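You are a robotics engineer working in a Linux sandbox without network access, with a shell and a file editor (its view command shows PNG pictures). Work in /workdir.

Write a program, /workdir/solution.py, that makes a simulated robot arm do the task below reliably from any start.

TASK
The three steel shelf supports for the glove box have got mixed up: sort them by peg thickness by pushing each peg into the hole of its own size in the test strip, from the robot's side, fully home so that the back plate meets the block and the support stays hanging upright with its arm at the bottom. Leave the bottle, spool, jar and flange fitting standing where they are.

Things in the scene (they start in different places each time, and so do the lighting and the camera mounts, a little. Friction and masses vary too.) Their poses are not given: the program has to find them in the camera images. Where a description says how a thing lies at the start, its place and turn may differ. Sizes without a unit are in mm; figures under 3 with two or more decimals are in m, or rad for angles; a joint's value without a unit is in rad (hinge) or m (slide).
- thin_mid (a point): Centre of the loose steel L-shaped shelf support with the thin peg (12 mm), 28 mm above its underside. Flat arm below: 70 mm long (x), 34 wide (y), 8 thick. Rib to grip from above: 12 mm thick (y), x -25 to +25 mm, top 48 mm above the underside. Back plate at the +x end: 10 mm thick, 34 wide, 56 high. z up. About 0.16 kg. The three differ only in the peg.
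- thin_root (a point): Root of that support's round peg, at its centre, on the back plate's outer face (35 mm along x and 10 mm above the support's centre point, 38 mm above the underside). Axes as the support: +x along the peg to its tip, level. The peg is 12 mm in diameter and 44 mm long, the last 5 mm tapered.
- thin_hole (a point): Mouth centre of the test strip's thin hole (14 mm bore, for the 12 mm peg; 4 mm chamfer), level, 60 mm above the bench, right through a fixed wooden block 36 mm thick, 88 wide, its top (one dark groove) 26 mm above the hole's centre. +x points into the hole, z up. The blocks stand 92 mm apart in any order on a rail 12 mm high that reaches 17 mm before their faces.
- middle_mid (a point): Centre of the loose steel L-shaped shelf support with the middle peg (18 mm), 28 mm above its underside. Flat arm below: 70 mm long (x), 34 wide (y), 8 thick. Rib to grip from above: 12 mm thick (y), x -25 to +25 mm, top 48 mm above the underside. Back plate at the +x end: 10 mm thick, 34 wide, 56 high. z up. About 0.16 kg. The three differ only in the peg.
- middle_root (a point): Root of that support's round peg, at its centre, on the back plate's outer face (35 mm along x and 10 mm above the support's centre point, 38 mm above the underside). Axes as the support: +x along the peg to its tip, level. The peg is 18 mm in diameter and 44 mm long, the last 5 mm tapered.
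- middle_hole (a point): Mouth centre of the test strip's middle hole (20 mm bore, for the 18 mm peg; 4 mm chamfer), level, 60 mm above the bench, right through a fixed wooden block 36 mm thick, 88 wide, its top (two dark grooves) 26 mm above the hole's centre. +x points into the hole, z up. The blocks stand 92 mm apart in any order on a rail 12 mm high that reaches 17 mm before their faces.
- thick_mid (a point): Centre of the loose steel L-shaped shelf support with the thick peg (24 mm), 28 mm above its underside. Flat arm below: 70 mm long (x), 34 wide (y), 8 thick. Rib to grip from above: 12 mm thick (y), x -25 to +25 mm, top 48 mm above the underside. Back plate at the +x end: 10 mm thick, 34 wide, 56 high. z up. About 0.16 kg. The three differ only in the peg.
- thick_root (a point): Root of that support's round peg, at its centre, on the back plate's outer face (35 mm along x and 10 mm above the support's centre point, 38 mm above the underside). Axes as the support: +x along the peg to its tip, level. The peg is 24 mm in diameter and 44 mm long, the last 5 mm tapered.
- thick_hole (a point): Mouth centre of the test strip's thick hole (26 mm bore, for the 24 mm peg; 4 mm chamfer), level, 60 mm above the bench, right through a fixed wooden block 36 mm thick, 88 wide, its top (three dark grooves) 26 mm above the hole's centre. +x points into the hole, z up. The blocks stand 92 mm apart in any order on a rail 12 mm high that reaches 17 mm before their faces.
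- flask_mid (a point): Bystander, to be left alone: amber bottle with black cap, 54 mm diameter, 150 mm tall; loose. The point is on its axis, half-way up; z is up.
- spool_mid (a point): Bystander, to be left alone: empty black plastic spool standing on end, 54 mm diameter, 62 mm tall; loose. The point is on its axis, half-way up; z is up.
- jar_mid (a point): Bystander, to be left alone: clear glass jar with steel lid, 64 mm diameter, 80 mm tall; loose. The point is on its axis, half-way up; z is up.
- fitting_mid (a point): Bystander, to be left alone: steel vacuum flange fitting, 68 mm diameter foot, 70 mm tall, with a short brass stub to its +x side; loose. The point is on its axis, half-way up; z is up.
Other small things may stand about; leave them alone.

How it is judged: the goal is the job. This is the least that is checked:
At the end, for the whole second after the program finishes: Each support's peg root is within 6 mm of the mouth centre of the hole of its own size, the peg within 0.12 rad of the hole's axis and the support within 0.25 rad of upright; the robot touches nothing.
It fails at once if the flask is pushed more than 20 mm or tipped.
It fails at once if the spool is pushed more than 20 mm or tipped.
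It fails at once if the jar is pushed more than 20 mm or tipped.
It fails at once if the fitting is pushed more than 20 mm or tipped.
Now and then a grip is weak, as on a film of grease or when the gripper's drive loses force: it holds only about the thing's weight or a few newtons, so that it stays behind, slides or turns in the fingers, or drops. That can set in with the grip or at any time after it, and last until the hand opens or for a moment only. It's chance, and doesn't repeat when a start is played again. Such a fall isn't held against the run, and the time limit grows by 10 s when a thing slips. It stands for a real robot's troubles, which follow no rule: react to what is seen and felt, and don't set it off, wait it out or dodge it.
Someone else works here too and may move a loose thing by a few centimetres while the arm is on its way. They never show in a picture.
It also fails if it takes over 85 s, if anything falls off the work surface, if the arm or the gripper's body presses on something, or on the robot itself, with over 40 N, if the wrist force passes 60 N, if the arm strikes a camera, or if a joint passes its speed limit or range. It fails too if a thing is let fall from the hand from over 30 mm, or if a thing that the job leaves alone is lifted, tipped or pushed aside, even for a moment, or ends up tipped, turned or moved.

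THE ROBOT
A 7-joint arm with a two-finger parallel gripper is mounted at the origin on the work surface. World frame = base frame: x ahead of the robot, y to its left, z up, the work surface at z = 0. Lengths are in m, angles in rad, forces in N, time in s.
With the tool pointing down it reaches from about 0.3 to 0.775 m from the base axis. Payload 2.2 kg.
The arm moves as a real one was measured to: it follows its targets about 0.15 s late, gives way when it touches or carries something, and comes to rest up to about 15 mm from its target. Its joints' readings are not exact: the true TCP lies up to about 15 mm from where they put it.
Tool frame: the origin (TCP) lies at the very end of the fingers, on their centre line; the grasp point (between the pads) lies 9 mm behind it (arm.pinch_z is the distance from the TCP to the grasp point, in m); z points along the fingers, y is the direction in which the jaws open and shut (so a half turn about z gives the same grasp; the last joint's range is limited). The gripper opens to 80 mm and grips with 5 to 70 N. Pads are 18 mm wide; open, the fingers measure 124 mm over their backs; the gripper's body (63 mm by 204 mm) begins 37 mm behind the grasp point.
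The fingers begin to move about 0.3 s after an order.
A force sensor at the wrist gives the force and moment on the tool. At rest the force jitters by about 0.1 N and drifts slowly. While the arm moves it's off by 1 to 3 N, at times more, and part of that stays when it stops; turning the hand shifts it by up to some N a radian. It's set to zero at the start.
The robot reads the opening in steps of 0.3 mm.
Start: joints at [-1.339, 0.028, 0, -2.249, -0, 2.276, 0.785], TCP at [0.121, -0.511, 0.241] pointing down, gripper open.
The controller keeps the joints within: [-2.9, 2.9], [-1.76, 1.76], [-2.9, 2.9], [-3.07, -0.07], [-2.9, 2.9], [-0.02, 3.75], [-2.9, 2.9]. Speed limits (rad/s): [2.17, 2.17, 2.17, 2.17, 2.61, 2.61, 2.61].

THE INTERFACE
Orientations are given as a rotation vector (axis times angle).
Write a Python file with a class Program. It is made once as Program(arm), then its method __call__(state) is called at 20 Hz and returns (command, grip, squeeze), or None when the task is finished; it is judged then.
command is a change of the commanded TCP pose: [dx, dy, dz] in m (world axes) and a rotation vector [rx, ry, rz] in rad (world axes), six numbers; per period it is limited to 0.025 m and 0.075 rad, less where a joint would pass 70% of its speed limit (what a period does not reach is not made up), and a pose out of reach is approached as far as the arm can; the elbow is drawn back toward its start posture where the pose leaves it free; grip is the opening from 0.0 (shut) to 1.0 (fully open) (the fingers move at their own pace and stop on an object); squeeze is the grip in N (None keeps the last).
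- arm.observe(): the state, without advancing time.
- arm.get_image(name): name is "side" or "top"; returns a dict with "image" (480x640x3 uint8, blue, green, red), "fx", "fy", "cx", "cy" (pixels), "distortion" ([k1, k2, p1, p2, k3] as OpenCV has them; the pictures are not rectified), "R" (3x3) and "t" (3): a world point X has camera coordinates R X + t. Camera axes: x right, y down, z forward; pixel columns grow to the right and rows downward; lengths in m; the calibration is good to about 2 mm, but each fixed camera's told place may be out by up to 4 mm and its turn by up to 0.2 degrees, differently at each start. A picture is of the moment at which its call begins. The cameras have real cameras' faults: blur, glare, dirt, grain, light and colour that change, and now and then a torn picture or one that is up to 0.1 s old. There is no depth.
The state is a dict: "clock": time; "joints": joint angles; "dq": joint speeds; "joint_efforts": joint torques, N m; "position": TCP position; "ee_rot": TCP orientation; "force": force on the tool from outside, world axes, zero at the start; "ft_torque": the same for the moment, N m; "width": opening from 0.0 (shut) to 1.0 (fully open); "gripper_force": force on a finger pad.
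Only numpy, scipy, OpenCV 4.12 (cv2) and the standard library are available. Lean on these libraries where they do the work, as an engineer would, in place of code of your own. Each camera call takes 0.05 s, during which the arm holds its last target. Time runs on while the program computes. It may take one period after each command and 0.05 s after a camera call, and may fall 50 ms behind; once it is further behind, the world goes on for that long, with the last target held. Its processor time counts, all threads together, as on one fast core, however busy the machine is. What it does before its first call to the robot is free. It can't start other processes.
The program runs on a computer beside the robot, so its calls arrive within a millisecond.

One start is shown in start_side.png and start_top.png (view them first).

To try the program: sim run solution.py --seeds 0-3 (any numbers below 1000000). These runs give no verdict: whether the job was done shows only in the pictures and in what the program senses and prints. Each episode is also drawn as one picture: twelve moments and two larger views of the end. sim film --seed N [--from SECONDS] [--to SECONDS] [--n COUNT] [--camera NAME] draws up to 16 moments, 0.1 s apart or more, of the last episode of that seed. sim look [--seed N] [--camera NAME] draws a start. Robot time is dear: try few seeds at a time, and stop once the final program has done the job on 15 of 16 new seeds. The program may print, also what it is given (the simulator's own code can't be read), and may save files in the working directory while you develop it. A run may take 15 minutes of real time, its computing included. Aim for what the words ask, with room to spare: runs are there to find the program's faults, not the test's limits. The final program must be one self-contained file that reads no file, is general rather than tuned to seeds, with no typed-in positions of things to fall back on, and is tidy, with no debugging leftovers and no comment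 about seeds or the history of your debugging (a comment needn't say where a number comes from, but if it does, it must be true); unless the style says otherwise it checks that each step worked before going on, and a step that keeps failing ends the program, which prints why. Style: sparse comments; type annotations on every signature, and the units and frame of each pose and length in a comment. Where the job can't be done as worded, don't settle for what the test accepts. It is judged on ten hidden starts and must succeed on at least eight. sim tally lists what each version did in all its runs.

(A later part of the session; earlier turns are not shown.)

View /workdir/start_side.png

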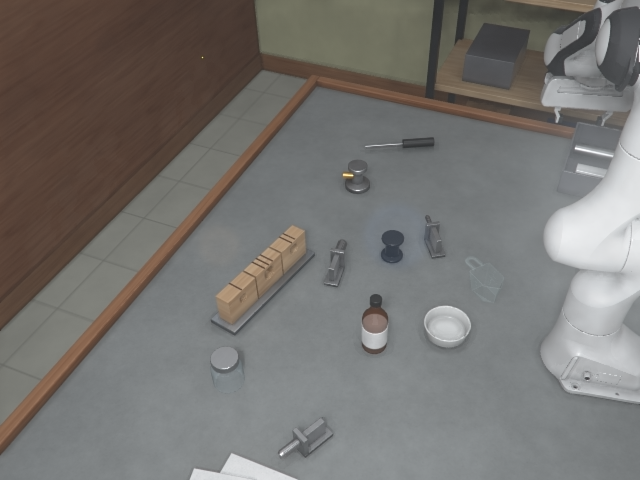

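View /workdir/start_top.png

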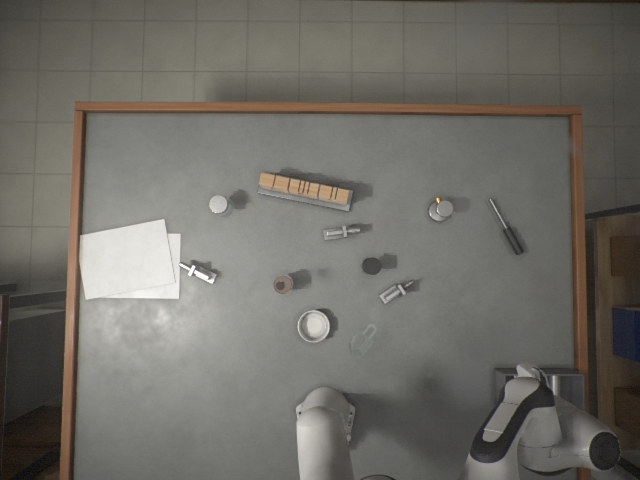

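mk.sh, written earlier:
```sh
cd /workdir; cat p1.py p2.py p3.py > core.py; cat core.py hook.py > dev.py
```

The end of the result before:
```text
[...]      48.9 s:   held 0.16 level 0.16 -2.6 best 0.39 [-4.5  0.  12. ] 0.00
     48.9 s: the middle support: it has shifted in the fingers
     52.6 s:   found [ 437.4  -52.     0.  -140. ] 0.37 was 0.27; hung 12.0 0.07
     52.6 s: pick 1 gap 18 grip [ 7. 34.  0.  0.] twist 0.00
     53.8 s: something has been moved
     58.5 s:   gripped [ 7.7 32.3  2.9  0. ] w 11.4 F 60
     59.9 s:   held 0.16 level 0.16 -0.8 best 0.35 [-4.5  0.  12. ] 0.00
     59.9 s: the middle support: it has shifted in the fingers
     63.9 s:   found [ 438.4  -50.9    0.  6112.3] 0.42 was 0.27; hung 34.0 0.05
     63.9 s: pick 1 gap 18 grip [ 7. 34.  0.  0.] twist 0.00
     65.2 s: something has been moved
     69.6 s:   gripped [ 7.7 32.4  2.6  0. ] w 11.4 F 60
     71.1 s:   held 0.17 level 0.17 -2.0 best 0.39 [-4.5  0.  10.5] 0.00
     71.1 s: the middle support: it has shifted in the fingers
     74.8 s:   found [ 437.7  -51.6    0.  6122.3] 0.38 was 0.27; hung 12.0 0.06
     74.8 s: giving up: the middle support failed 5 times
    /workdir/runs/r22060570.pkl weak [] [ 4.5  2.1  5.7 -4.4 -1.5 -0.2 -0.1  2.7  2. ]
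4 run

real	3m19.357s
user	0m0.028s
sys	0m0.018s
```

```bash
cd /workdir && ls && wc -l p1.py p2.py p3.py hook.py && cat p1.py
```

```bash
cd /workdir && cat p2.py hook.py rl.py mk.sh common.py t11.py
```

```bash
cd /workdir && cat p3.py
```

```text
a1.py
a2.py
cap.py
common.py
core.py
data
dev.py
exp1.py
exp2.py
h1.py
h2.py
h3.py
h4.py
h5.py
h6.py
hook.py
id.py
mk.sh
old
p1.py
p2.py
p3.py
pics
prof.py
rec.py
rl.py
runs
start_side.png
start_top.png
t1.py
t10.py
t11.py
t12.py
t13.py
t2.py
t3.py
t4.py
t5.py
t6.py
t7.py
t8.py
t9.py
v1.py
v2.py
v3.py
v4.py
v5.py
v6.py
v7.py
vis.py
  638 p1.py
  184 p2.py
  484 p3.py
   45 hook.py
 1351 total
"""Sorts three shelf supports into the holes of the test strip.

Units are m, rad, N and s. The world frame is the robot's base frame as the cameras see it.
A place is (x, y, z, yaw) in the world. A support's frame has its origin in the middle of its
underside and x along the peg; the strip's lies on the bench under the middle hole's mouth, x inward.
A hand pose is the TCP's (x, y, z, yaw, pitch) in the world; yaw is not wrapped, so it fixes joint 7.
"""
from __future__ import annotations

import itertools
from collections import deque
from dataclasses import dataclass
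from functools import partial
from typing import Any, Callable, Generator, Optional, Sequence

import cv2
import numpy as np
from scipy import ndimage
from scipy.spatial.transform import Rotation

cv2.setNumThreads(1)
np.ones(30_000_000, np.uint8)  # freeing one large block makes the allocator reuse picture-sized ones

Array = np.ndarray
Edges = tuple[Array, Array]  # points and unit tangents, m, in a thing's own frame
Model = Callable[[Array], Edges]  # the edges seen from an eye point in that frame
Steps = Generator[tuple, None, Any]

NAMES = ("thin", "middle", "thick")
SIZINGS = list(itertools.permutations(range(3)))

# Support frame, m. A box is its low and its high corner.
PEG_RADII = (0.006, 0.009, 0.012)
PEG_Z, PEG_ROOT, PEG_TIP = 0.038, 0.035, 0.079
SUPPORT_BOXES = np.array([[[-35, -17, 0], [35, 17, 8]], [[-25, -6, 0], [25, 6, 48]],
                          [[25, -17, 0], [35, 17, 56]]]) / 1000
SUPPORT_SOLID = np.vstack([SUPPORT_BOXES, [[[PEG_ROOT, -0.012, 0.026], [PEG_TIP, 0.012, 0.050]]]])
RIB = 0.012

# Strip frame, m.
HOLE_Z, HOLE_PITCH, BLOCK_TOP = 0.060, 0.092, 0.086
STRIP_BOXES = np.array([[[0, -136, 12], [36, 136, 86]]]) / 1000

# Tool frame, m: the gripper's body, which thickens toward the flange, and the wrist.
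HAND_BOXES = np.array([[[-22, -104, -138], [22, 104, -46]], [[-27, -65, -112], [27, 65, -68]],
                       [[-32, -40, -112], [32, 40, -88]], [[-45, -90, -300], [45, 90, -112]]]) / 1000
FULL_OPENING = 0.080
# Each link's modified Denavit-Hartenberg a (m), d (m) and alpha (rad), and the TCP's distance from the wrist (m).
LINKS = ((0, 0.333, 0), (0, 0, -np.pi / 2), (0, 0.316, np.pi / 2), (0.0825, 0, np.pi / 2),
         (-0.0825, 0.384, -np.pi / 2), (0, 0, np.pi / 2), (0.088, 0, np.pi / 2))

WORKSPACE = np.array([[0.22, -0.56], [0.80, 0.56]])  # world x, y of the searched part of the bench, m
CELL = 0.003  # m


class Setback(Exception):
    """A step that did not work."""


# ---------------------------------------------------------------- geometry

def wrap(angle: Any) -> Any:
    return (angle + np.pi) % (2 * np.pi) - np.pi


def turn(yaw: Any, pitch: Any = 0.0) -> Array:
    """Rotation matrices: a yaw about z, then a pitch about the new y."""
    return Rotation.from_euler("ZY", np.stack(np.broadcast_arrays(yaw, pitch), -1)).as_matrix()


def tool_axes(poses: Array) -> Array:
    return turn(poses[..., 3], poses[..., 4]) * [1, -1, -1]


def to_world(place: Array, points: Array) -> Array:
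    return points @ turn(place[3]).T + place[:3]


def box_distance(points: Array, boxes: Array) -> Array:
    """Signed distance from each point to the nearest box, m."""
    nearest = np.inf
    for low, high in boxes.astype(np.float32):
        x, y, z = (np.abs(points[..., i] - (low[i] + high[i]) / 2) - (high[i] - low[i]) / 2 for i in range(3))
        outside = np.sqrt(np.maximum(x, 0) ** 2 + np.maximum(y, 0) ** 2 + np.maximum(z, 0) ** 2)
        nearest = np.minimum(nearest, outside + np.minimum(np.maximum(np.maximum(x, y), z), 0))
    return nearest


def box_corners(box: Array) -> Array:
    return np.array(list(itertools.product(*box.T)))


def hidden(points: Array, eye: Array, boxes: Array) -> Array:
    """Whether the boxes stand between each point and the eye, all in one frame."""
    ray = (eye - points)[:, None, None, :] + 1e-9
    t = (boxes + np.array([[2e-4], [-2e-4]]) - points[:, None, None, :]) / ray
    return (np.maximum(t.min(2).max(-1), 0) < t.max(2).min(-1)).any(-1)


def finger_boxes(opening: float) -> Array:
    """Both fingers in the tool frame, m."""
    return np.array([[[-0.0105, opening / 2, -0.046], [0.0105, opening / 2 + 0.024, 0]],
                     [[-0.0105, -opening / 2 - 0.024, -0.046], [0.0105, -opening / 2, 0]]])


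def joint_frames(joints: Array) -> Array:
    """The seven joints' 4x4 frames in the world."""
    frame, frames = np.eye(4), []
    for (a, d, alpha), q in zip(LINKS, joints):
        ca, sa, cq, sq = np.cos(alpha), np.sin(alpha), np.cos(q), np.sin(q)
        frame = frame @ [[cq, -sq, 0, a], [sq * ca, cq * ca, -sa, -sa * d], [sq * sa, cq * sa, ca, ca * d], [0, 0, 0, 1]]
        frames.append(frame)
    return np.array(frames)


# ---------------------------------------------------------------- edge models

def join(*parts: Edges) -> Edges:
    return np.vstack([p for p, _ in parts]), np.vstack([t for _, t in parts])


def select(edges: Edges, keep: Array) -> Edges:
    return edges[0][keep], edges[1][keep]


def line(start: Sequence[float], end: Sequence[float], step: float = 0.003) -> Edges:
    span = np.subtract(end, start)
    n = max(1, round(np.linalg.norm(span) / step))
    return start + np.outer((np.arange(n) + 0.5) / n, span), np.tile(span / np.linalg.norm(span), (n, 1))


def arc(radius: float, z: float, middle: float = 0.0, half: float = np.pi, step: float = 0.004) -> Edges:
    a = middle + np.arange(-half, half, step / radius)
    return np.c_[radius * np.cos(a), radius * np.sin(a), np.full_like(a, z)], np.c_[-np.sin(a), np.cos(a), 0 * a]


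def box_edges(boxes: Array, step: float) -> Edges:
    """The outer creases of a union of boxes."""
    parts = []
    for box, axis in itertools.product(boxes, range(3)):
        u, v, w = np.roll(np.eye(3), -axis, 0)
        for a, b in itertools.product(box, box):
            edge = line(box[0] * u + a * v + b * w, box[1] * u + a * v + b * w, step)
            probes = edge[0][:, None] + 1e-4 * np.array([v + w, v - w, w - v, -v - w])
            parts.append(select(edge, (box_distance(probes, boxes) < 0).sum(1) == 1))
    return join(*parts)


SUPPORT_EDGES = box_edges(SUPPORT_BOXES, 0.003)
STRIP_EDGES = box_edges(STRIP_BOXES, 0.004)


def across_peg(eye: Array) -> Array:
    across = np.array([0, PEG_Z - eye[2], eye[1]])
    return across / np.linalg.norm(across)


def support_model(eye: Array, radius: float = PEG_RADII[1]) -> Edges:
    core = np.array([[[PEG_ROOT, -0.8 * radius, PEG_Z - 0.8 * radius], [PEG_TIP, 0.8 * radius, PEG_Z + 0.8 * radius]]])
    body = select(SUPPORT_EDGES, ~hidden(SUPPORT_EDGES[0], eye, np.vstack([SUPPORT_BOXES, core])))
    peg = join(*(line(side + [PEG_ROOT + 0.002, 0, PEG_Z], side + [PEG_TIP - 0.005, 0, PEG_Z])
                 for side in np.outer([radius, -radius], across_peg(eye))))
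    return join(body, select(peg, ~hidden(peg[0], eye, SUPPORT_BOXES)))


def hung_model(eye: Array) -> Edges:
    edges = support_model(eye)
    return select(edges, edges[0][:, 0] < PEG_ROOT + 0.001)


def strip_model(eye: Array) -> Edges:
    return select(STRIP_EDGES, ~hidden(STRIP_EDGES[0], eye, STRIP_BOXES) & (STRIP_EDGES[0][:, 2] > 0.013))


def round_model(eye: Array, top: tuple[float, float], rims: Sequence[tuple[float, float]]) -> Edges:
    """An upright round thing: its top ring and the near halves of lower rims, each (radius, height) in m."""
    return join(arc(*top), *(arc(*rim, np.arctan2(eye[1], eye[0]), np.pi / 2) for rim in rims))


def cap_model(eye: Array) -> Edges:
    """The slanted dark cap on top of the wrist, in the frame of joint 7 before it turns."""
    points, tangents = arc(0.0333, 0)
    slant = turn(0.0, -0.2)
    return points @ slant.T + [-0.0008, 0.0015, -0.0716], tangents @ slant.T


def hand_model(eye: Array, opening: float) -> Edges:
    """The lower outline of the gripper's body and the finger pads, in the tool frame."""
    x, y, z = 0.0165, 0.0988, -0.0475
    sx, sy = np.sign(eye[:2])
    outline = [line([sx * x, 0.008 - y, z], [sx * x, y - 0.008, z], 0.004),
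               line([0.004 - x, sy * y, z], [x - 0.004, sy * y, z], 0.004)]
    outline += [line([s * sx * x, -s * sy * y, z - 0.006], [s * sx * 0.0185, -s * sy * y, z - 0.04], 0.004) for s in (-1, 1)]
    pad = np.array([[-0.0075, opening / 2, -0.014], [0.0075, opening / 2 + 0.0089, 0]])
    back = np.array([[-0.0075, opening / 2 + 0.0089, z], [0.0075, opening / 2 + 0.0147, 0]])
    pads, backs = (np.array([box, np.sort(box * [1, -1, 1], 0)]) for box in (pad, back))
    edges = box_edges(pads, 0.003)
    solids = np.vstack([pads, backs, [[[-x, -y, -0.1], [x, y, z]]]])
    return join(*outline, select(edges, ~hidden(edges[0], eye, solids)))


def ring_balls(*rings: tuple[float, float]) -> Array:
    """Small balls just inside rings, each (radius, height) in m."""
    points = np.vstack([arc(radius - 0.004, z - 0.004, step=0.008)[0] for radius, z in rings])
    return np.pad(points, ((0, 0), (0, 1)), constant_values=0.004)


# Balls are rows (x, y, z, radius) that stand in for a thing's solid, m.
SUPPORT_BALLS = np.vstack([np.pad(box_edges(SUPPORT_BOXES, 0.011)[0], ((0, 0), (0, 1))),
                           [[x, 0, PEG_Z, 0.012] for x in (0.045, 0.057, 0.069)]])
STRIP_BALLS = np.array([[x, y, z, 0] for x, z in ((0, BLOCK_TOP), (0.036, BLOCK_TOP), (0, 0.045), (-0.017, 0.012))
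                        for y in np.linspace(-0.136, 0.136, 19)])
BOTTLE_BALLS = np.array([[0, 0, z, r] for z, r in ((0.02, 0.028), (0.038, 0.028), (0.056, 0.028), (0.074, 0.028),
                                                   (0.09, 0.028), (0.12, 0.015), (0.14, 0.016))])
BYSTANDERS = {
    "spool": (partial(round_model, top=(0.027, 0.061), rims=[(0.0265, 0.002)]),
              ring_balls((0.028, 0.062), (0.012, 0.062), (0.017, 0.03), (0.028, 0.008))),
    "bottle": (partial(round_model, top=(0.012, 0.149),
                       rims=[(0.012, 0.136), (0.0265, 0.073), (0.027, 0.020), (0.026, 0.002)]), BOTTLE_BALLS),
    "fitting": (partial(round_model, top=(0.026, 0.070), rims=[(0.034, 0.0), (0.033, 0.008)]),
                ring_balls((0.028, 0.070), (0.012, 0.070), (0.042, 0.05), (0.035, 0.01))),
    "jar": (partial(round_model, top=(0.029, 0.080), rims=[(0.029, 0.069)]),
            ring_balls((0.031, 0.080), (0.014, 0.080), (0.033, 0.06), (0.033, 0.03), (0.033, 0.008))),
}


@dataclass(eq=False)
class Thing:
    name: str
    model: Model
    shape: Array  # balls in its own frame
    place: Array
    score: float = 0.0  # edge agreement when first found

    def balls(self) -> Array:
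        return np.c_[to_world(self.place, self.shape[:, :3]), self.shape[:, 3]]


# ---------------------------------------------------------------- vision

def edge_field(log_image: Array, pixel: float, knee: Optional[float] = None) -> tuple[Array, float]:
    """Saturating edge strength times the cosine and sine of twice the gradient's angle, and where it saturates."""
    gx = cv2.Scharr(log_image, cv2.CV_32F, 1, 0, scale=1 / (32 * pixel))
    gy = cv2.Scharr(log_image, cv2.CV_32F, 0, 1, scale=1 / (32 * pixel))
    size = cv2.magnitude(gx, gy)
    knee = knee or 0.04 + 2 * float(np.median(size[::7, ::7]))
    gain = 1 / ((size + 0.3 * knee) * (size + knee))
    return cv2.merge([(gx * gx - gy * gy) * gain, 2 * gx * gy * gain]), knee


class View:
    """The median of a camera's pictures, undistorted at twice the size; shift (world, m) corrects its place."""
    SIZE = (1280, 960)

    def __init__(self, frames: list[dict], shift: Array) -> None:
        first, rotation = frames[0], np.asarray(frames[0]["R"])
        lens = np.array([[first["fx"], 0, first["cx"]], [0, first["fy"], first["cy"]], [0, 0, 1]])
        doubled = np.array([[2, 0, 0.5], [0, 2, 0.5], [0, 0, 1]]) @ lens
        self.eye = -rotation.T @ first["t"]
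        self.matrix = doubled @ np.c_[rotation, first["t"]]
        self.move(shift)
        a, b, c = ([f["image"] for f in frames] * 3)[:3]
        image = np.maximum(np.minimum(a, b), np.minimum(np.maximum(a, b), c))
        maps = cv2.initUndistortRectifyMap(lens, np.asarray(first["distortion"]), None, doubled, self.SIZE, cv2.CV_16SC2)
        self.undistort = partial(cv2.remap, map1=maps[0], map2=maps[1], interpolation=cv2.INTER_CUBIC,
                                 borderMode=cv2.BORDER_REPLICATE)
        self.image = image.astype(np.float32)
        grey = np.log(cv2.cvtColor(self.image, cv2.COLOR_BGR2GRAY) + 20)
        self.log = cv2.GaussianBlur(self.undistort(grey), (0, 0), 0.8)
        self.field, self.knee = edge_field(self.log, 0.5)
        self.clear = np.ones(self.log.shape, np.uint8)

    def move(self, shift: Array) -> None:
        self.eye = self.eye + shift
        self.matrix[:, 3] -= self.matrix[:, :3] @ shift

    def project(self, points: Array) -> Array:
        h = points @ self.matrix[:, :3].T + self.matrix[:, 3]
        return h[..., :2] / h[..., 2:]

    def sample(self, image: Array, points: Array) -> Array:
        return cv2.remap(image, self.project(points).astype(np.float32), None, cv2.INTER_LINEAR)

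    def plan(self, image: Array, low: Array, shape: Sequence[int], z: float) -> Array:
        """The plane at height z in cells, rows along world x and columns along world y from low."""
        cells = np.array([[0, CELL, low[0]], [CELL, 0, low[1]], [0, 0, z], [0, 0, 1]])
        return cv2.warpPerspective(image, self.matrix @ cells, (int(shape[1]), int(shape[0])),
                                   flags=cv2.INTER_LINEAR | cv2.WARP_INVERSE_MAP, borderMode=cv2.BORDER_REPLICATE)

    def blank(self, solids: Sequence[Array]) -> None:
        """Ignores the picture behind convex solids, each given by world points."""
        for points in solids:
            cv2.fillConvexPoly(self.clear, cv2.convexHull(np.rint(self.project(points)).astype(np.int32)), 0)
        self.field = cv2.bitwise_and(self.field, self.field, mask=self.clear)

    def edges(self, model: Model, origin: Array, axes: Array) -> Edges:
        eye = (self.eye - origin) @ axes
        edges = model(eye)
        return select(edges, np.abs(edges[1] @ eye) < 0.9 * np.linalg.norm(eye))

    def agreement(self, edges: Edges, origins: Array, axes: Array) -> tuple[Array, Array]:
        """For each pose, the summed agreement of picture and model edges, and the number of points in sight."""
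        points, tangents = edges
        m = (self.matrix[:, :3] @ np.broadcast_to(axes, (len(origins), 3, 3))).astype(np.float32)
        h = points.astype(np.float32) @ m.transpose(0, 2, 1)
        h += (origins @ self.matrix[:, :3].T + self.matrix[:, 3]).astype(np.float32)[:, None]
< truncated lines 362-435 >
...t, so that a long straight edge scores little."""
        totals, axes = np.zeros((2, *self.shape), np.float32), turn(yaw)
        for view in self.views:
            edges = model((view.eye - self.centre) @ axes)
            for axis, total in enumerate(totals):
                points, tangents = (a[::2] @ axes.T for a in select(edges, np.abs(edges[1][:, axis]) > 0.71))
                offsets = np.rint(points[:, :2] / CELL).astype(int) + self.PAD
                for (row, col), z, (tx, ty, _) in zip(offsets.tolist(), points[:, 2], tangents.tolist()):
                    window = np.s_[row:row + self.shape[0], col:col + self.shape[1]]
                    for layer, wanted in zip(self.field(view, 2 * round(z * 500)), (tx * tx - ty * ty, -2 * tx * ty)):
                        cv2.scaleAdd(layer[window], wanted / len(points), total, total)
        return totals[0] + totals[1] + 2 * np.minimum(*totals)

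    def find(self, model: Model, yaws: Array, others: Sequence[Thing], tries: int) -> list[tuple[Array, float]]:
        """The likeliest places with their scores, best first, away from the other things."""
        taken = np.ones(self.shape, np.uint8)
        for thing in others:
            outline = (np.vstack([thing.balls()[:, :2], thing.place[:2]]) - self.low)[:, ::-1] / CELL
            cv2.fillConvexPoly(taken, cv2.convexHull(np.rint(outline).astype(np.int32)), 0)
        free = cv2.distanceTransform(taken, cv2.DIST_L2, 3) * CELL > 0.018
        stack = np.array([self.scores(model, yaw) for yaw in yaws]) * free
        found = []
        for _ in range(tries):
            k, row, col = np.unravel_index(stack.argmax(), stack.shape)
            start = np.r_[self.cells[row, col], 0, yaws[k]]
            found.append(fit(self.views, model, start, [0.002, 0.002, 0, 0.04 * (len(yaws) > 1)]))
            stack[np.abs(wrap(yaws - yaws[k])) < 0.6, max(row - 6, 0):row + 7, max(col - 6, 0):col + 7] = -1
        return sorted(found, key=lambda f: -f[1])


def rough_strip(view: View) -> Array:
    """The place of the largest wood-coloured patch."""
    shape = (WORKSPACE[1] - WORKSPACE[0]) / CELL
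    warmth = view.undistort((view.image[..., 2] - view.image[..., 0]) / (view.image.sum(-1) + 30))
    warmth = cv2.GaussianBlur(view.plan(warmth, WORKSPACE[0], shape, BLOCK_TOP), (0, 0), 1)
    warmth -= np.median(warmth)
    wood = (warmth > 0.5 * ndimage.uniform_filter(warmth, (7, 40)).max()).astype(np.uint8)
    wood = cv2.morphologyEx(wood, cv2.MORPH_CLOSE, np.ones((3, 5), np.uint8))
    contours = cv2.findContours(wood, cv2.RETR_EXTERNAL, cv2.CHAIN_APPROX_NONE)[0]
    if not contours:
        raise Setback("the test strip is not in sight")
    (col, row), _, angle = cv2.minAreaRect(max(contours, key=cv2.contourArea))
    yaw = np.pi / 4 - (np.radians(angle) + np.pi / 4) % (np.pi / 2)
    return np.r_[WORKSPACE[0] + CELL * np.array([row, col]) - 0.018 * turn(yaw)[:2, 0], 0, yaw]


def read_grooves(views: Sequence[View], places: Sequence[Array]) -> tuple[tuple[int, ...], Array]:
    """The holes' sizes from right to left, and each view's correction along the strip, m."""
    along, slides = np.arange(-150, 151), np.arange(-8, 8.1, 0.25)  # mm, strip frame
    top = np.stack(np.broadcast_arrays(np.arange(7, 30, 2)[:, None] / 1000, along / 1000, BLOCK_TOP), -1)
    profiles = [v.sample(v.log, to_world(p, top)).mean(0) for v, p in zip(views, places)]
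    darkness = [ndimage.grey_closing(p, 15) - p for p in profiles]
    matches = {}
    for order in SIZINGS:
        lines = [92 * (i - 1) + 14 * (g - size / 2) for i, size in enumerate(order) for g in range(size + 1)] + [-46, 46]
        matches[order] = np.array([np.interp(np.add.outer(slides, lines), along, d).mean(1) for d in darkness])
    order = max(SIZINGS, key=lambda o: matches[o].max(1).sum())
    return order, slides[matches[order].argmax(1)] / 1000


def find_strip(views: Sequence[View]) -> tuple[Thing, tuple[int, ...], Array]:
    """The strip, its holes' sizes, and the shifts (world, m) that make both cameras agree on it."""
    top, score = fit(views[:1], strip_model, rough_strip(views[0]), [0.002, 0.002, 0, 0.01], 4, 4)
    if score < 0.15:
        raise Setback("the test strip's outline does not fit the picture")
    side, _ = fit(views[1:], strip_model, top, [0.002, 0.002, 0, 0], 1, 9)
    places = [top, fit(views[1:], strip_model, side, [0.001, 0.001, 0, 0.005])[0]]
    order, slides = read_grooves(views, places)
    places = np.array([np.r_[to_world(p, np.array([0, s, 0])), p[3]] for p, s in zip(places, slides)])
    place = places.mean(0)
    return Thing("strip", strip_model, STRIP_BALLS, place), order, (place - places)[:, :3]


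def peg_features(view: View, place: Array) -> Array:
    """Edge strength, outward brightening and tip edges in 3 mm bands beside a peg's axis."""
    place = (place + fit([view], support_model, place, [0.0007, 0.0007, 0, 0.012])[0]) / 2
    eye = (view.eye - place[:3]) @ turn(place[3])
    axis = np.array([[x / 1000, 0, PEG_Z] for x in range(38, 86)])
    offsets = np.arange(-20, 21)  # mm
    patch = view.sample(view.log, to_world(place, axis[:, None] + np.outer(offsets / 1000, across_peg(eye))))
    rows = ~hidden(axis, eye, SUPPORT_BOXES)[4:37]
    rows[-5:] = True
    slope = np.gradient(ndimage.uniform_filter1d(patch, 7, 0), axis=1)[4:37][rows]
    slope = (slope / (np.abs(slope) + 0.025)).mean(0)
    tip = np.abs(np.gradient(patch, axis=0))[34:45].max(0)
    profiles = ((np.abs(slope), (2, 3, 4, 5)), (slope * np.sign(offsets), (1, 2, 3, 4, 5)), (tip / (tip + 0.05), (1, 2, 3, 4)))
    return np.array([values[np.abs(offsets) // 3 == band].mean() for values, bands in profiles for band in bands])


# A logistic fit to labelled pictures: the log odds of each peg size against the thin one, per feature.
PEG_WEIGHTS = np.array([[0.0] * 13,
                        [0.5, 2.3, 0.8, 1.0, -1.4, -2.6, 0.3, -0.6, -1.1, 1.9, 2.8, 1.6, 0.4],
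                        [-0.3, 2.7, 3.4, 1.7, 0.2, -5.2, -0.9, -0.6, -0.1, 1.9, 4.4, 4.0, 1.6]])

ALL_YAWS = np.arange(48) * np.pi / 24


def overlap(a: Array, b: Array) -> bool:
    """Whether supports at two places would run through each other."""
    spine = np.array([[x, 0, 0] for x in np.linspace(-0.025, 0.07, 8)])
    return bool(np.linalg.norm(to_world(a, spine)[:, None] - to_world(b, spine), axis=-1).min() < 0.02)


class Scene:
    """What stands where, and which support has which peg."""

    def __init__(self, views: Sequence[View]) -> None:
        self.strip, self.holes, self.shifts = find_strip(views)
        for view, shift in zip(views, self.shifts):
            view.move(shift)
        search = Search(views, *WORKSPACE)
        self.bystanders: list[Thing] = []
        for name, (model, shape) in BYSTANDERS.items():
            place, score = search.find(model, np.zeros(1), [self.strip, *self.bystanders], 4)[0]
            if score < 0.2:
                raise Setback(f"the {name} is not in sight")
            self.bystanders.append(Thing(name, model, shape, place, score))
        self.supports: list[Thing] = []
        for place, score in search.find(support_model, ALL_YAWS, [self.strip, *self.bystanders], 16):
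            if len(self.supports) < 3 and score > 0.18 and not any(overlap(place, s.place) for s in self.supports):
                self.supports.append(Thing("support", support_model, SUPPORT_BALLS, place, score))
        if len(self.supports) < 3:
            raise Setback("not all three supports are in sight")
        evidence = [PEG_WEIGHTS @ sum(peg_features(v, s.place) for v in views) for s in self.supports]
        self.odds = {sizing: sum(e[size] for e, size in zip(evidence, sizing)) for sizing in SIZINGS}

    def size(self, support: Thing) -> int:
        return max(self.odds, key=self.odds.get)[self.supports.index(support)]

    def may_be_thicker(self, support: Thing) -> bool:
        index, size = self.supports.index(support), self.size(support)
        return any(sizing[index] > size and odds > max(self.odds.values()) - 2.5 for sizing, odds in self.odds.items())

    def rule_out(self, support: Thing) -> None:
        """Notes that the support's peg is thicker than the hole it was meant for."""
        index, size = self.supports.index(support), self.size(support)
        self.odds = {sizing: odds for sizing, odds in self.odds.items() if sizing[index] > size}

    def seat(self, support: Thing) -> None:
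        """Notes that the support is in its hole, which settles its size."""
        index, size = self.supports.index(support), self.size(support)
        self.odds = {sizing: odds for sizing, odds in self.odds.items() if sizing[index] == size}
        support.place = self.home(support)

    def home(self, support: Thing) -> Array:
        """The place of a support when it is fully in its hole."""
        across = HOLE_PITCH * (self.holes.index(self.size(support)) - 1)
        return np.r_[to_world(self.strip.place, np.array([-PEG_ROOT, across, HOLE_Z - PEG_Z])), self.strip.place[3]]

    def others(self, thing: Optional[Thing]) -> list[Thing]:
        return [t for t in (self.strip, *self.bystanders, *self.supports) if t is not thing]

    def obstacles(self, *ignored: Thing) -> Array:
        return np.vstack([t.balls() for t in self.others(None) if t not in ignored])

    def follow(self, views: Sequence[View], thing: Thing) -> None:
        """Updates the place of a thing on the bench, which may have been shifted."""
        if share_in_sight(views, thing) < 0.4:
            return
        turns = thing in self.supports
        place, score = fit(views, thing.model, thing.place, [0.001, 0.001, 0, 0.015 * turns], 2)
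        if score < 0.85 * thing.score:
            search = Search(views, thing.place[:2] - 0.066, thing.place[:2] + 0.066)
            yaws = thing.place[3] + (0.13 * np.arange(-5, 6) if turns else np.zeros(1))
            moved, better = search.find(thing.model, yaws, self.others(thing), 3)[0]
            if better > max(1.2 * score, 0.62 * thing.score):
                thing.place = moved
                return
        if turns and score > 0.7 * thing.score:
            thing.place = (2 * thing.place + place) / 3


# ---------------------------------------------------------------- hand-eye calibration

class Calibration:
    """Least-squares estimate of 7 joint offsets, the base's x, y, and each camera's shift and turn."""
    PRIOR = np.r_[[0.006] * 7, 0.004, 0.004, ([0.003] * 3 + [0.002] * 3) * 2]  # standard deviations, rad and m

    def __init__(self, views: Sequence[View], anchor: Array) -> None:
        self.estimate = np.zeros(len(self.PRIOR))
        self.rows = [self.sideways(v, anchor) @ self.camera_rows(i, v, anchor) / 0.0007 for i, v in enumerate(views)]
        self.values = [np.zeros(2) for _ in views]

    @staticmethod
    def sideways(view: View, point: Array) -> Array:
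        """Two world directions square to the line of sight."""
        return np.linalg.svd((point - view.eye)[None])[2][1:]

    def camera_rows(self, index: int, view: View, point: Array) -> Array:
        rows = np.zeros((3, len(self.PRIOR)))
        rows[:, 9 + 6 * index:15 + 6 * index] = np.c_[np.eye(3), np.cross(np.eye(3), point - view.eye).T]
        return rows

    def arm_rows(self, frames: Array, point: Array) -> Array:
        rows = np.zeros((3, len(self.PRIOR)))
        rows[:, :9] = np.c_[np.cross(frames[:, :3, 2], point - frames[:, :3, 3]).T, np.eye(3, 2)]
        return rows

    def tool(self, state: dict) -> tuple[Array, Array]:
        """The corrected TCP position (world, m) and axes."""
        frames = joint_frames(state["joints"])
        twist = Rotation.from_rotvec(self.estimate[:7] @ frames[:, :3, 2])
        return (state["position"] + self.arm_rows(frames, state["position"]) @ self.estimate,
                (twist * Rotation.from_rotvec(state["ee_rot"])).as_matrix())

    def seen(self) -> bool:
        return len(self.rows) > 3

    def update(self, views: Sequence[View], state: dict) -> None:
        frames = joint_frames(state["joints"])
        wrist = frames[6, :3, 3], frames[6, :3, :3] @ turn(-state["joints"][6])
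        tool = state["position"], Rotation.from_rotvec(state["ee_rot"]).as_matrix()
        span = 0.009 if self.seen() else 0.02
        sway = 0.02 * np.abs(state["dq"][:6]).max()  # m
        for index, view in enumerate(views):
            self.measure(index, view, frames, cap_model, *wrist, span, 0.45, np.hypot(0.0008, sway))
        self.solve()
        hand = partial(hand_model, opening=state["width"] * FULL_OPENING)
        self.measure(1, views[1], frames, hand, *tool, 0.006, 0.3, np.hypot(0.0015, sway))
        self.solve()

    def measure(self, index: int, view: View, frames: Array, model: Model, origin: Array, axes: Array,
                span: float, least: float, sigma: float) -> None:
        """Looks for a part of the robot within span (m) of where it is expected, and notes its shift."""
        edges = view.edges(model, origin, axes)
        point = origin + axes @ edges[0].mean(0)
        sideways = self.sideways(view, point)
        rows = sideways @ (self.arm_rows(frames, point) + self.camera_rows(index, view, point))
        shift, score = climb(lambda s: mean_agreement([view], [edges], origin + s @ sideways, axes),
                             rows @ self.estimate, [0.0015, 0.0015], 3, round(span / 0.0015))
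        if score > least:
            self.rows.append(rows / sigma)
            self.values.append(shift / sigma)

    def solve(self) -> None:
        rows, values = np.vstack(self.rows), np.hstack(self.values)
        weights = np.ones(len(values))
        for _ in range(6):
            self.estimate = np.linalg.solve((rows.T * weights) @ rows + np.diag(self.PRIOR ** -2.0), rows.T @ (weights * values))
            weights = 1 / (1 + ((values - rows @ self.estimate) / 1.5) ** 2)


BALL = np.array([p for p in itertools.product((-1.0, 0, 1), repeat=3) if any(p)])
BALL /= np.linalg.norm(BALL, axis=1)[:, None]


def arm_solids(joints: Array, position: Array, axes: Array, opening: float) -> list[Array]:
    """World points whose convex hulls cover the arm and the hand."""
    frames = joint_frames(joints)
    shoulder, elbow, wrist, above_hand = frames[[1, 3, 5, 6], :3, 3]
    forearm = wrist + 0.075 * frames[4, :3, 1]
    limbs = [(shoulder, elbow, 0.11), (elbow, (elbow + forearm) / 2, 0.1), ((elbow + forearm) / 2, forearm, 0.062),
             (wrist, above_hand, 0.06), (above_hand - 0.06 * axes[:, 2], above_hand + 0.07 * axes[:, 2], 0.052)]
    parts = [box_corners(np.array([[-0.020, -0.102, -0.125], [0.020, 0.102, -0.046]]))]
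    for finger in finger_boxes(opening):
        corners = box_corners(finger)
        corners[:, 1] -= 0.008 * np.sign(corners[:, 1]) * (corners[:, 2] == 0) * (np.abs(corners[:, 1]) > opening / 2 + 0.01)
        parts.append(corners)
    return [np.vstack([a + r * BALL, b + r * BALL]) for a, b, r in limbs] + [p @ axes.T + position for p in parts]
```

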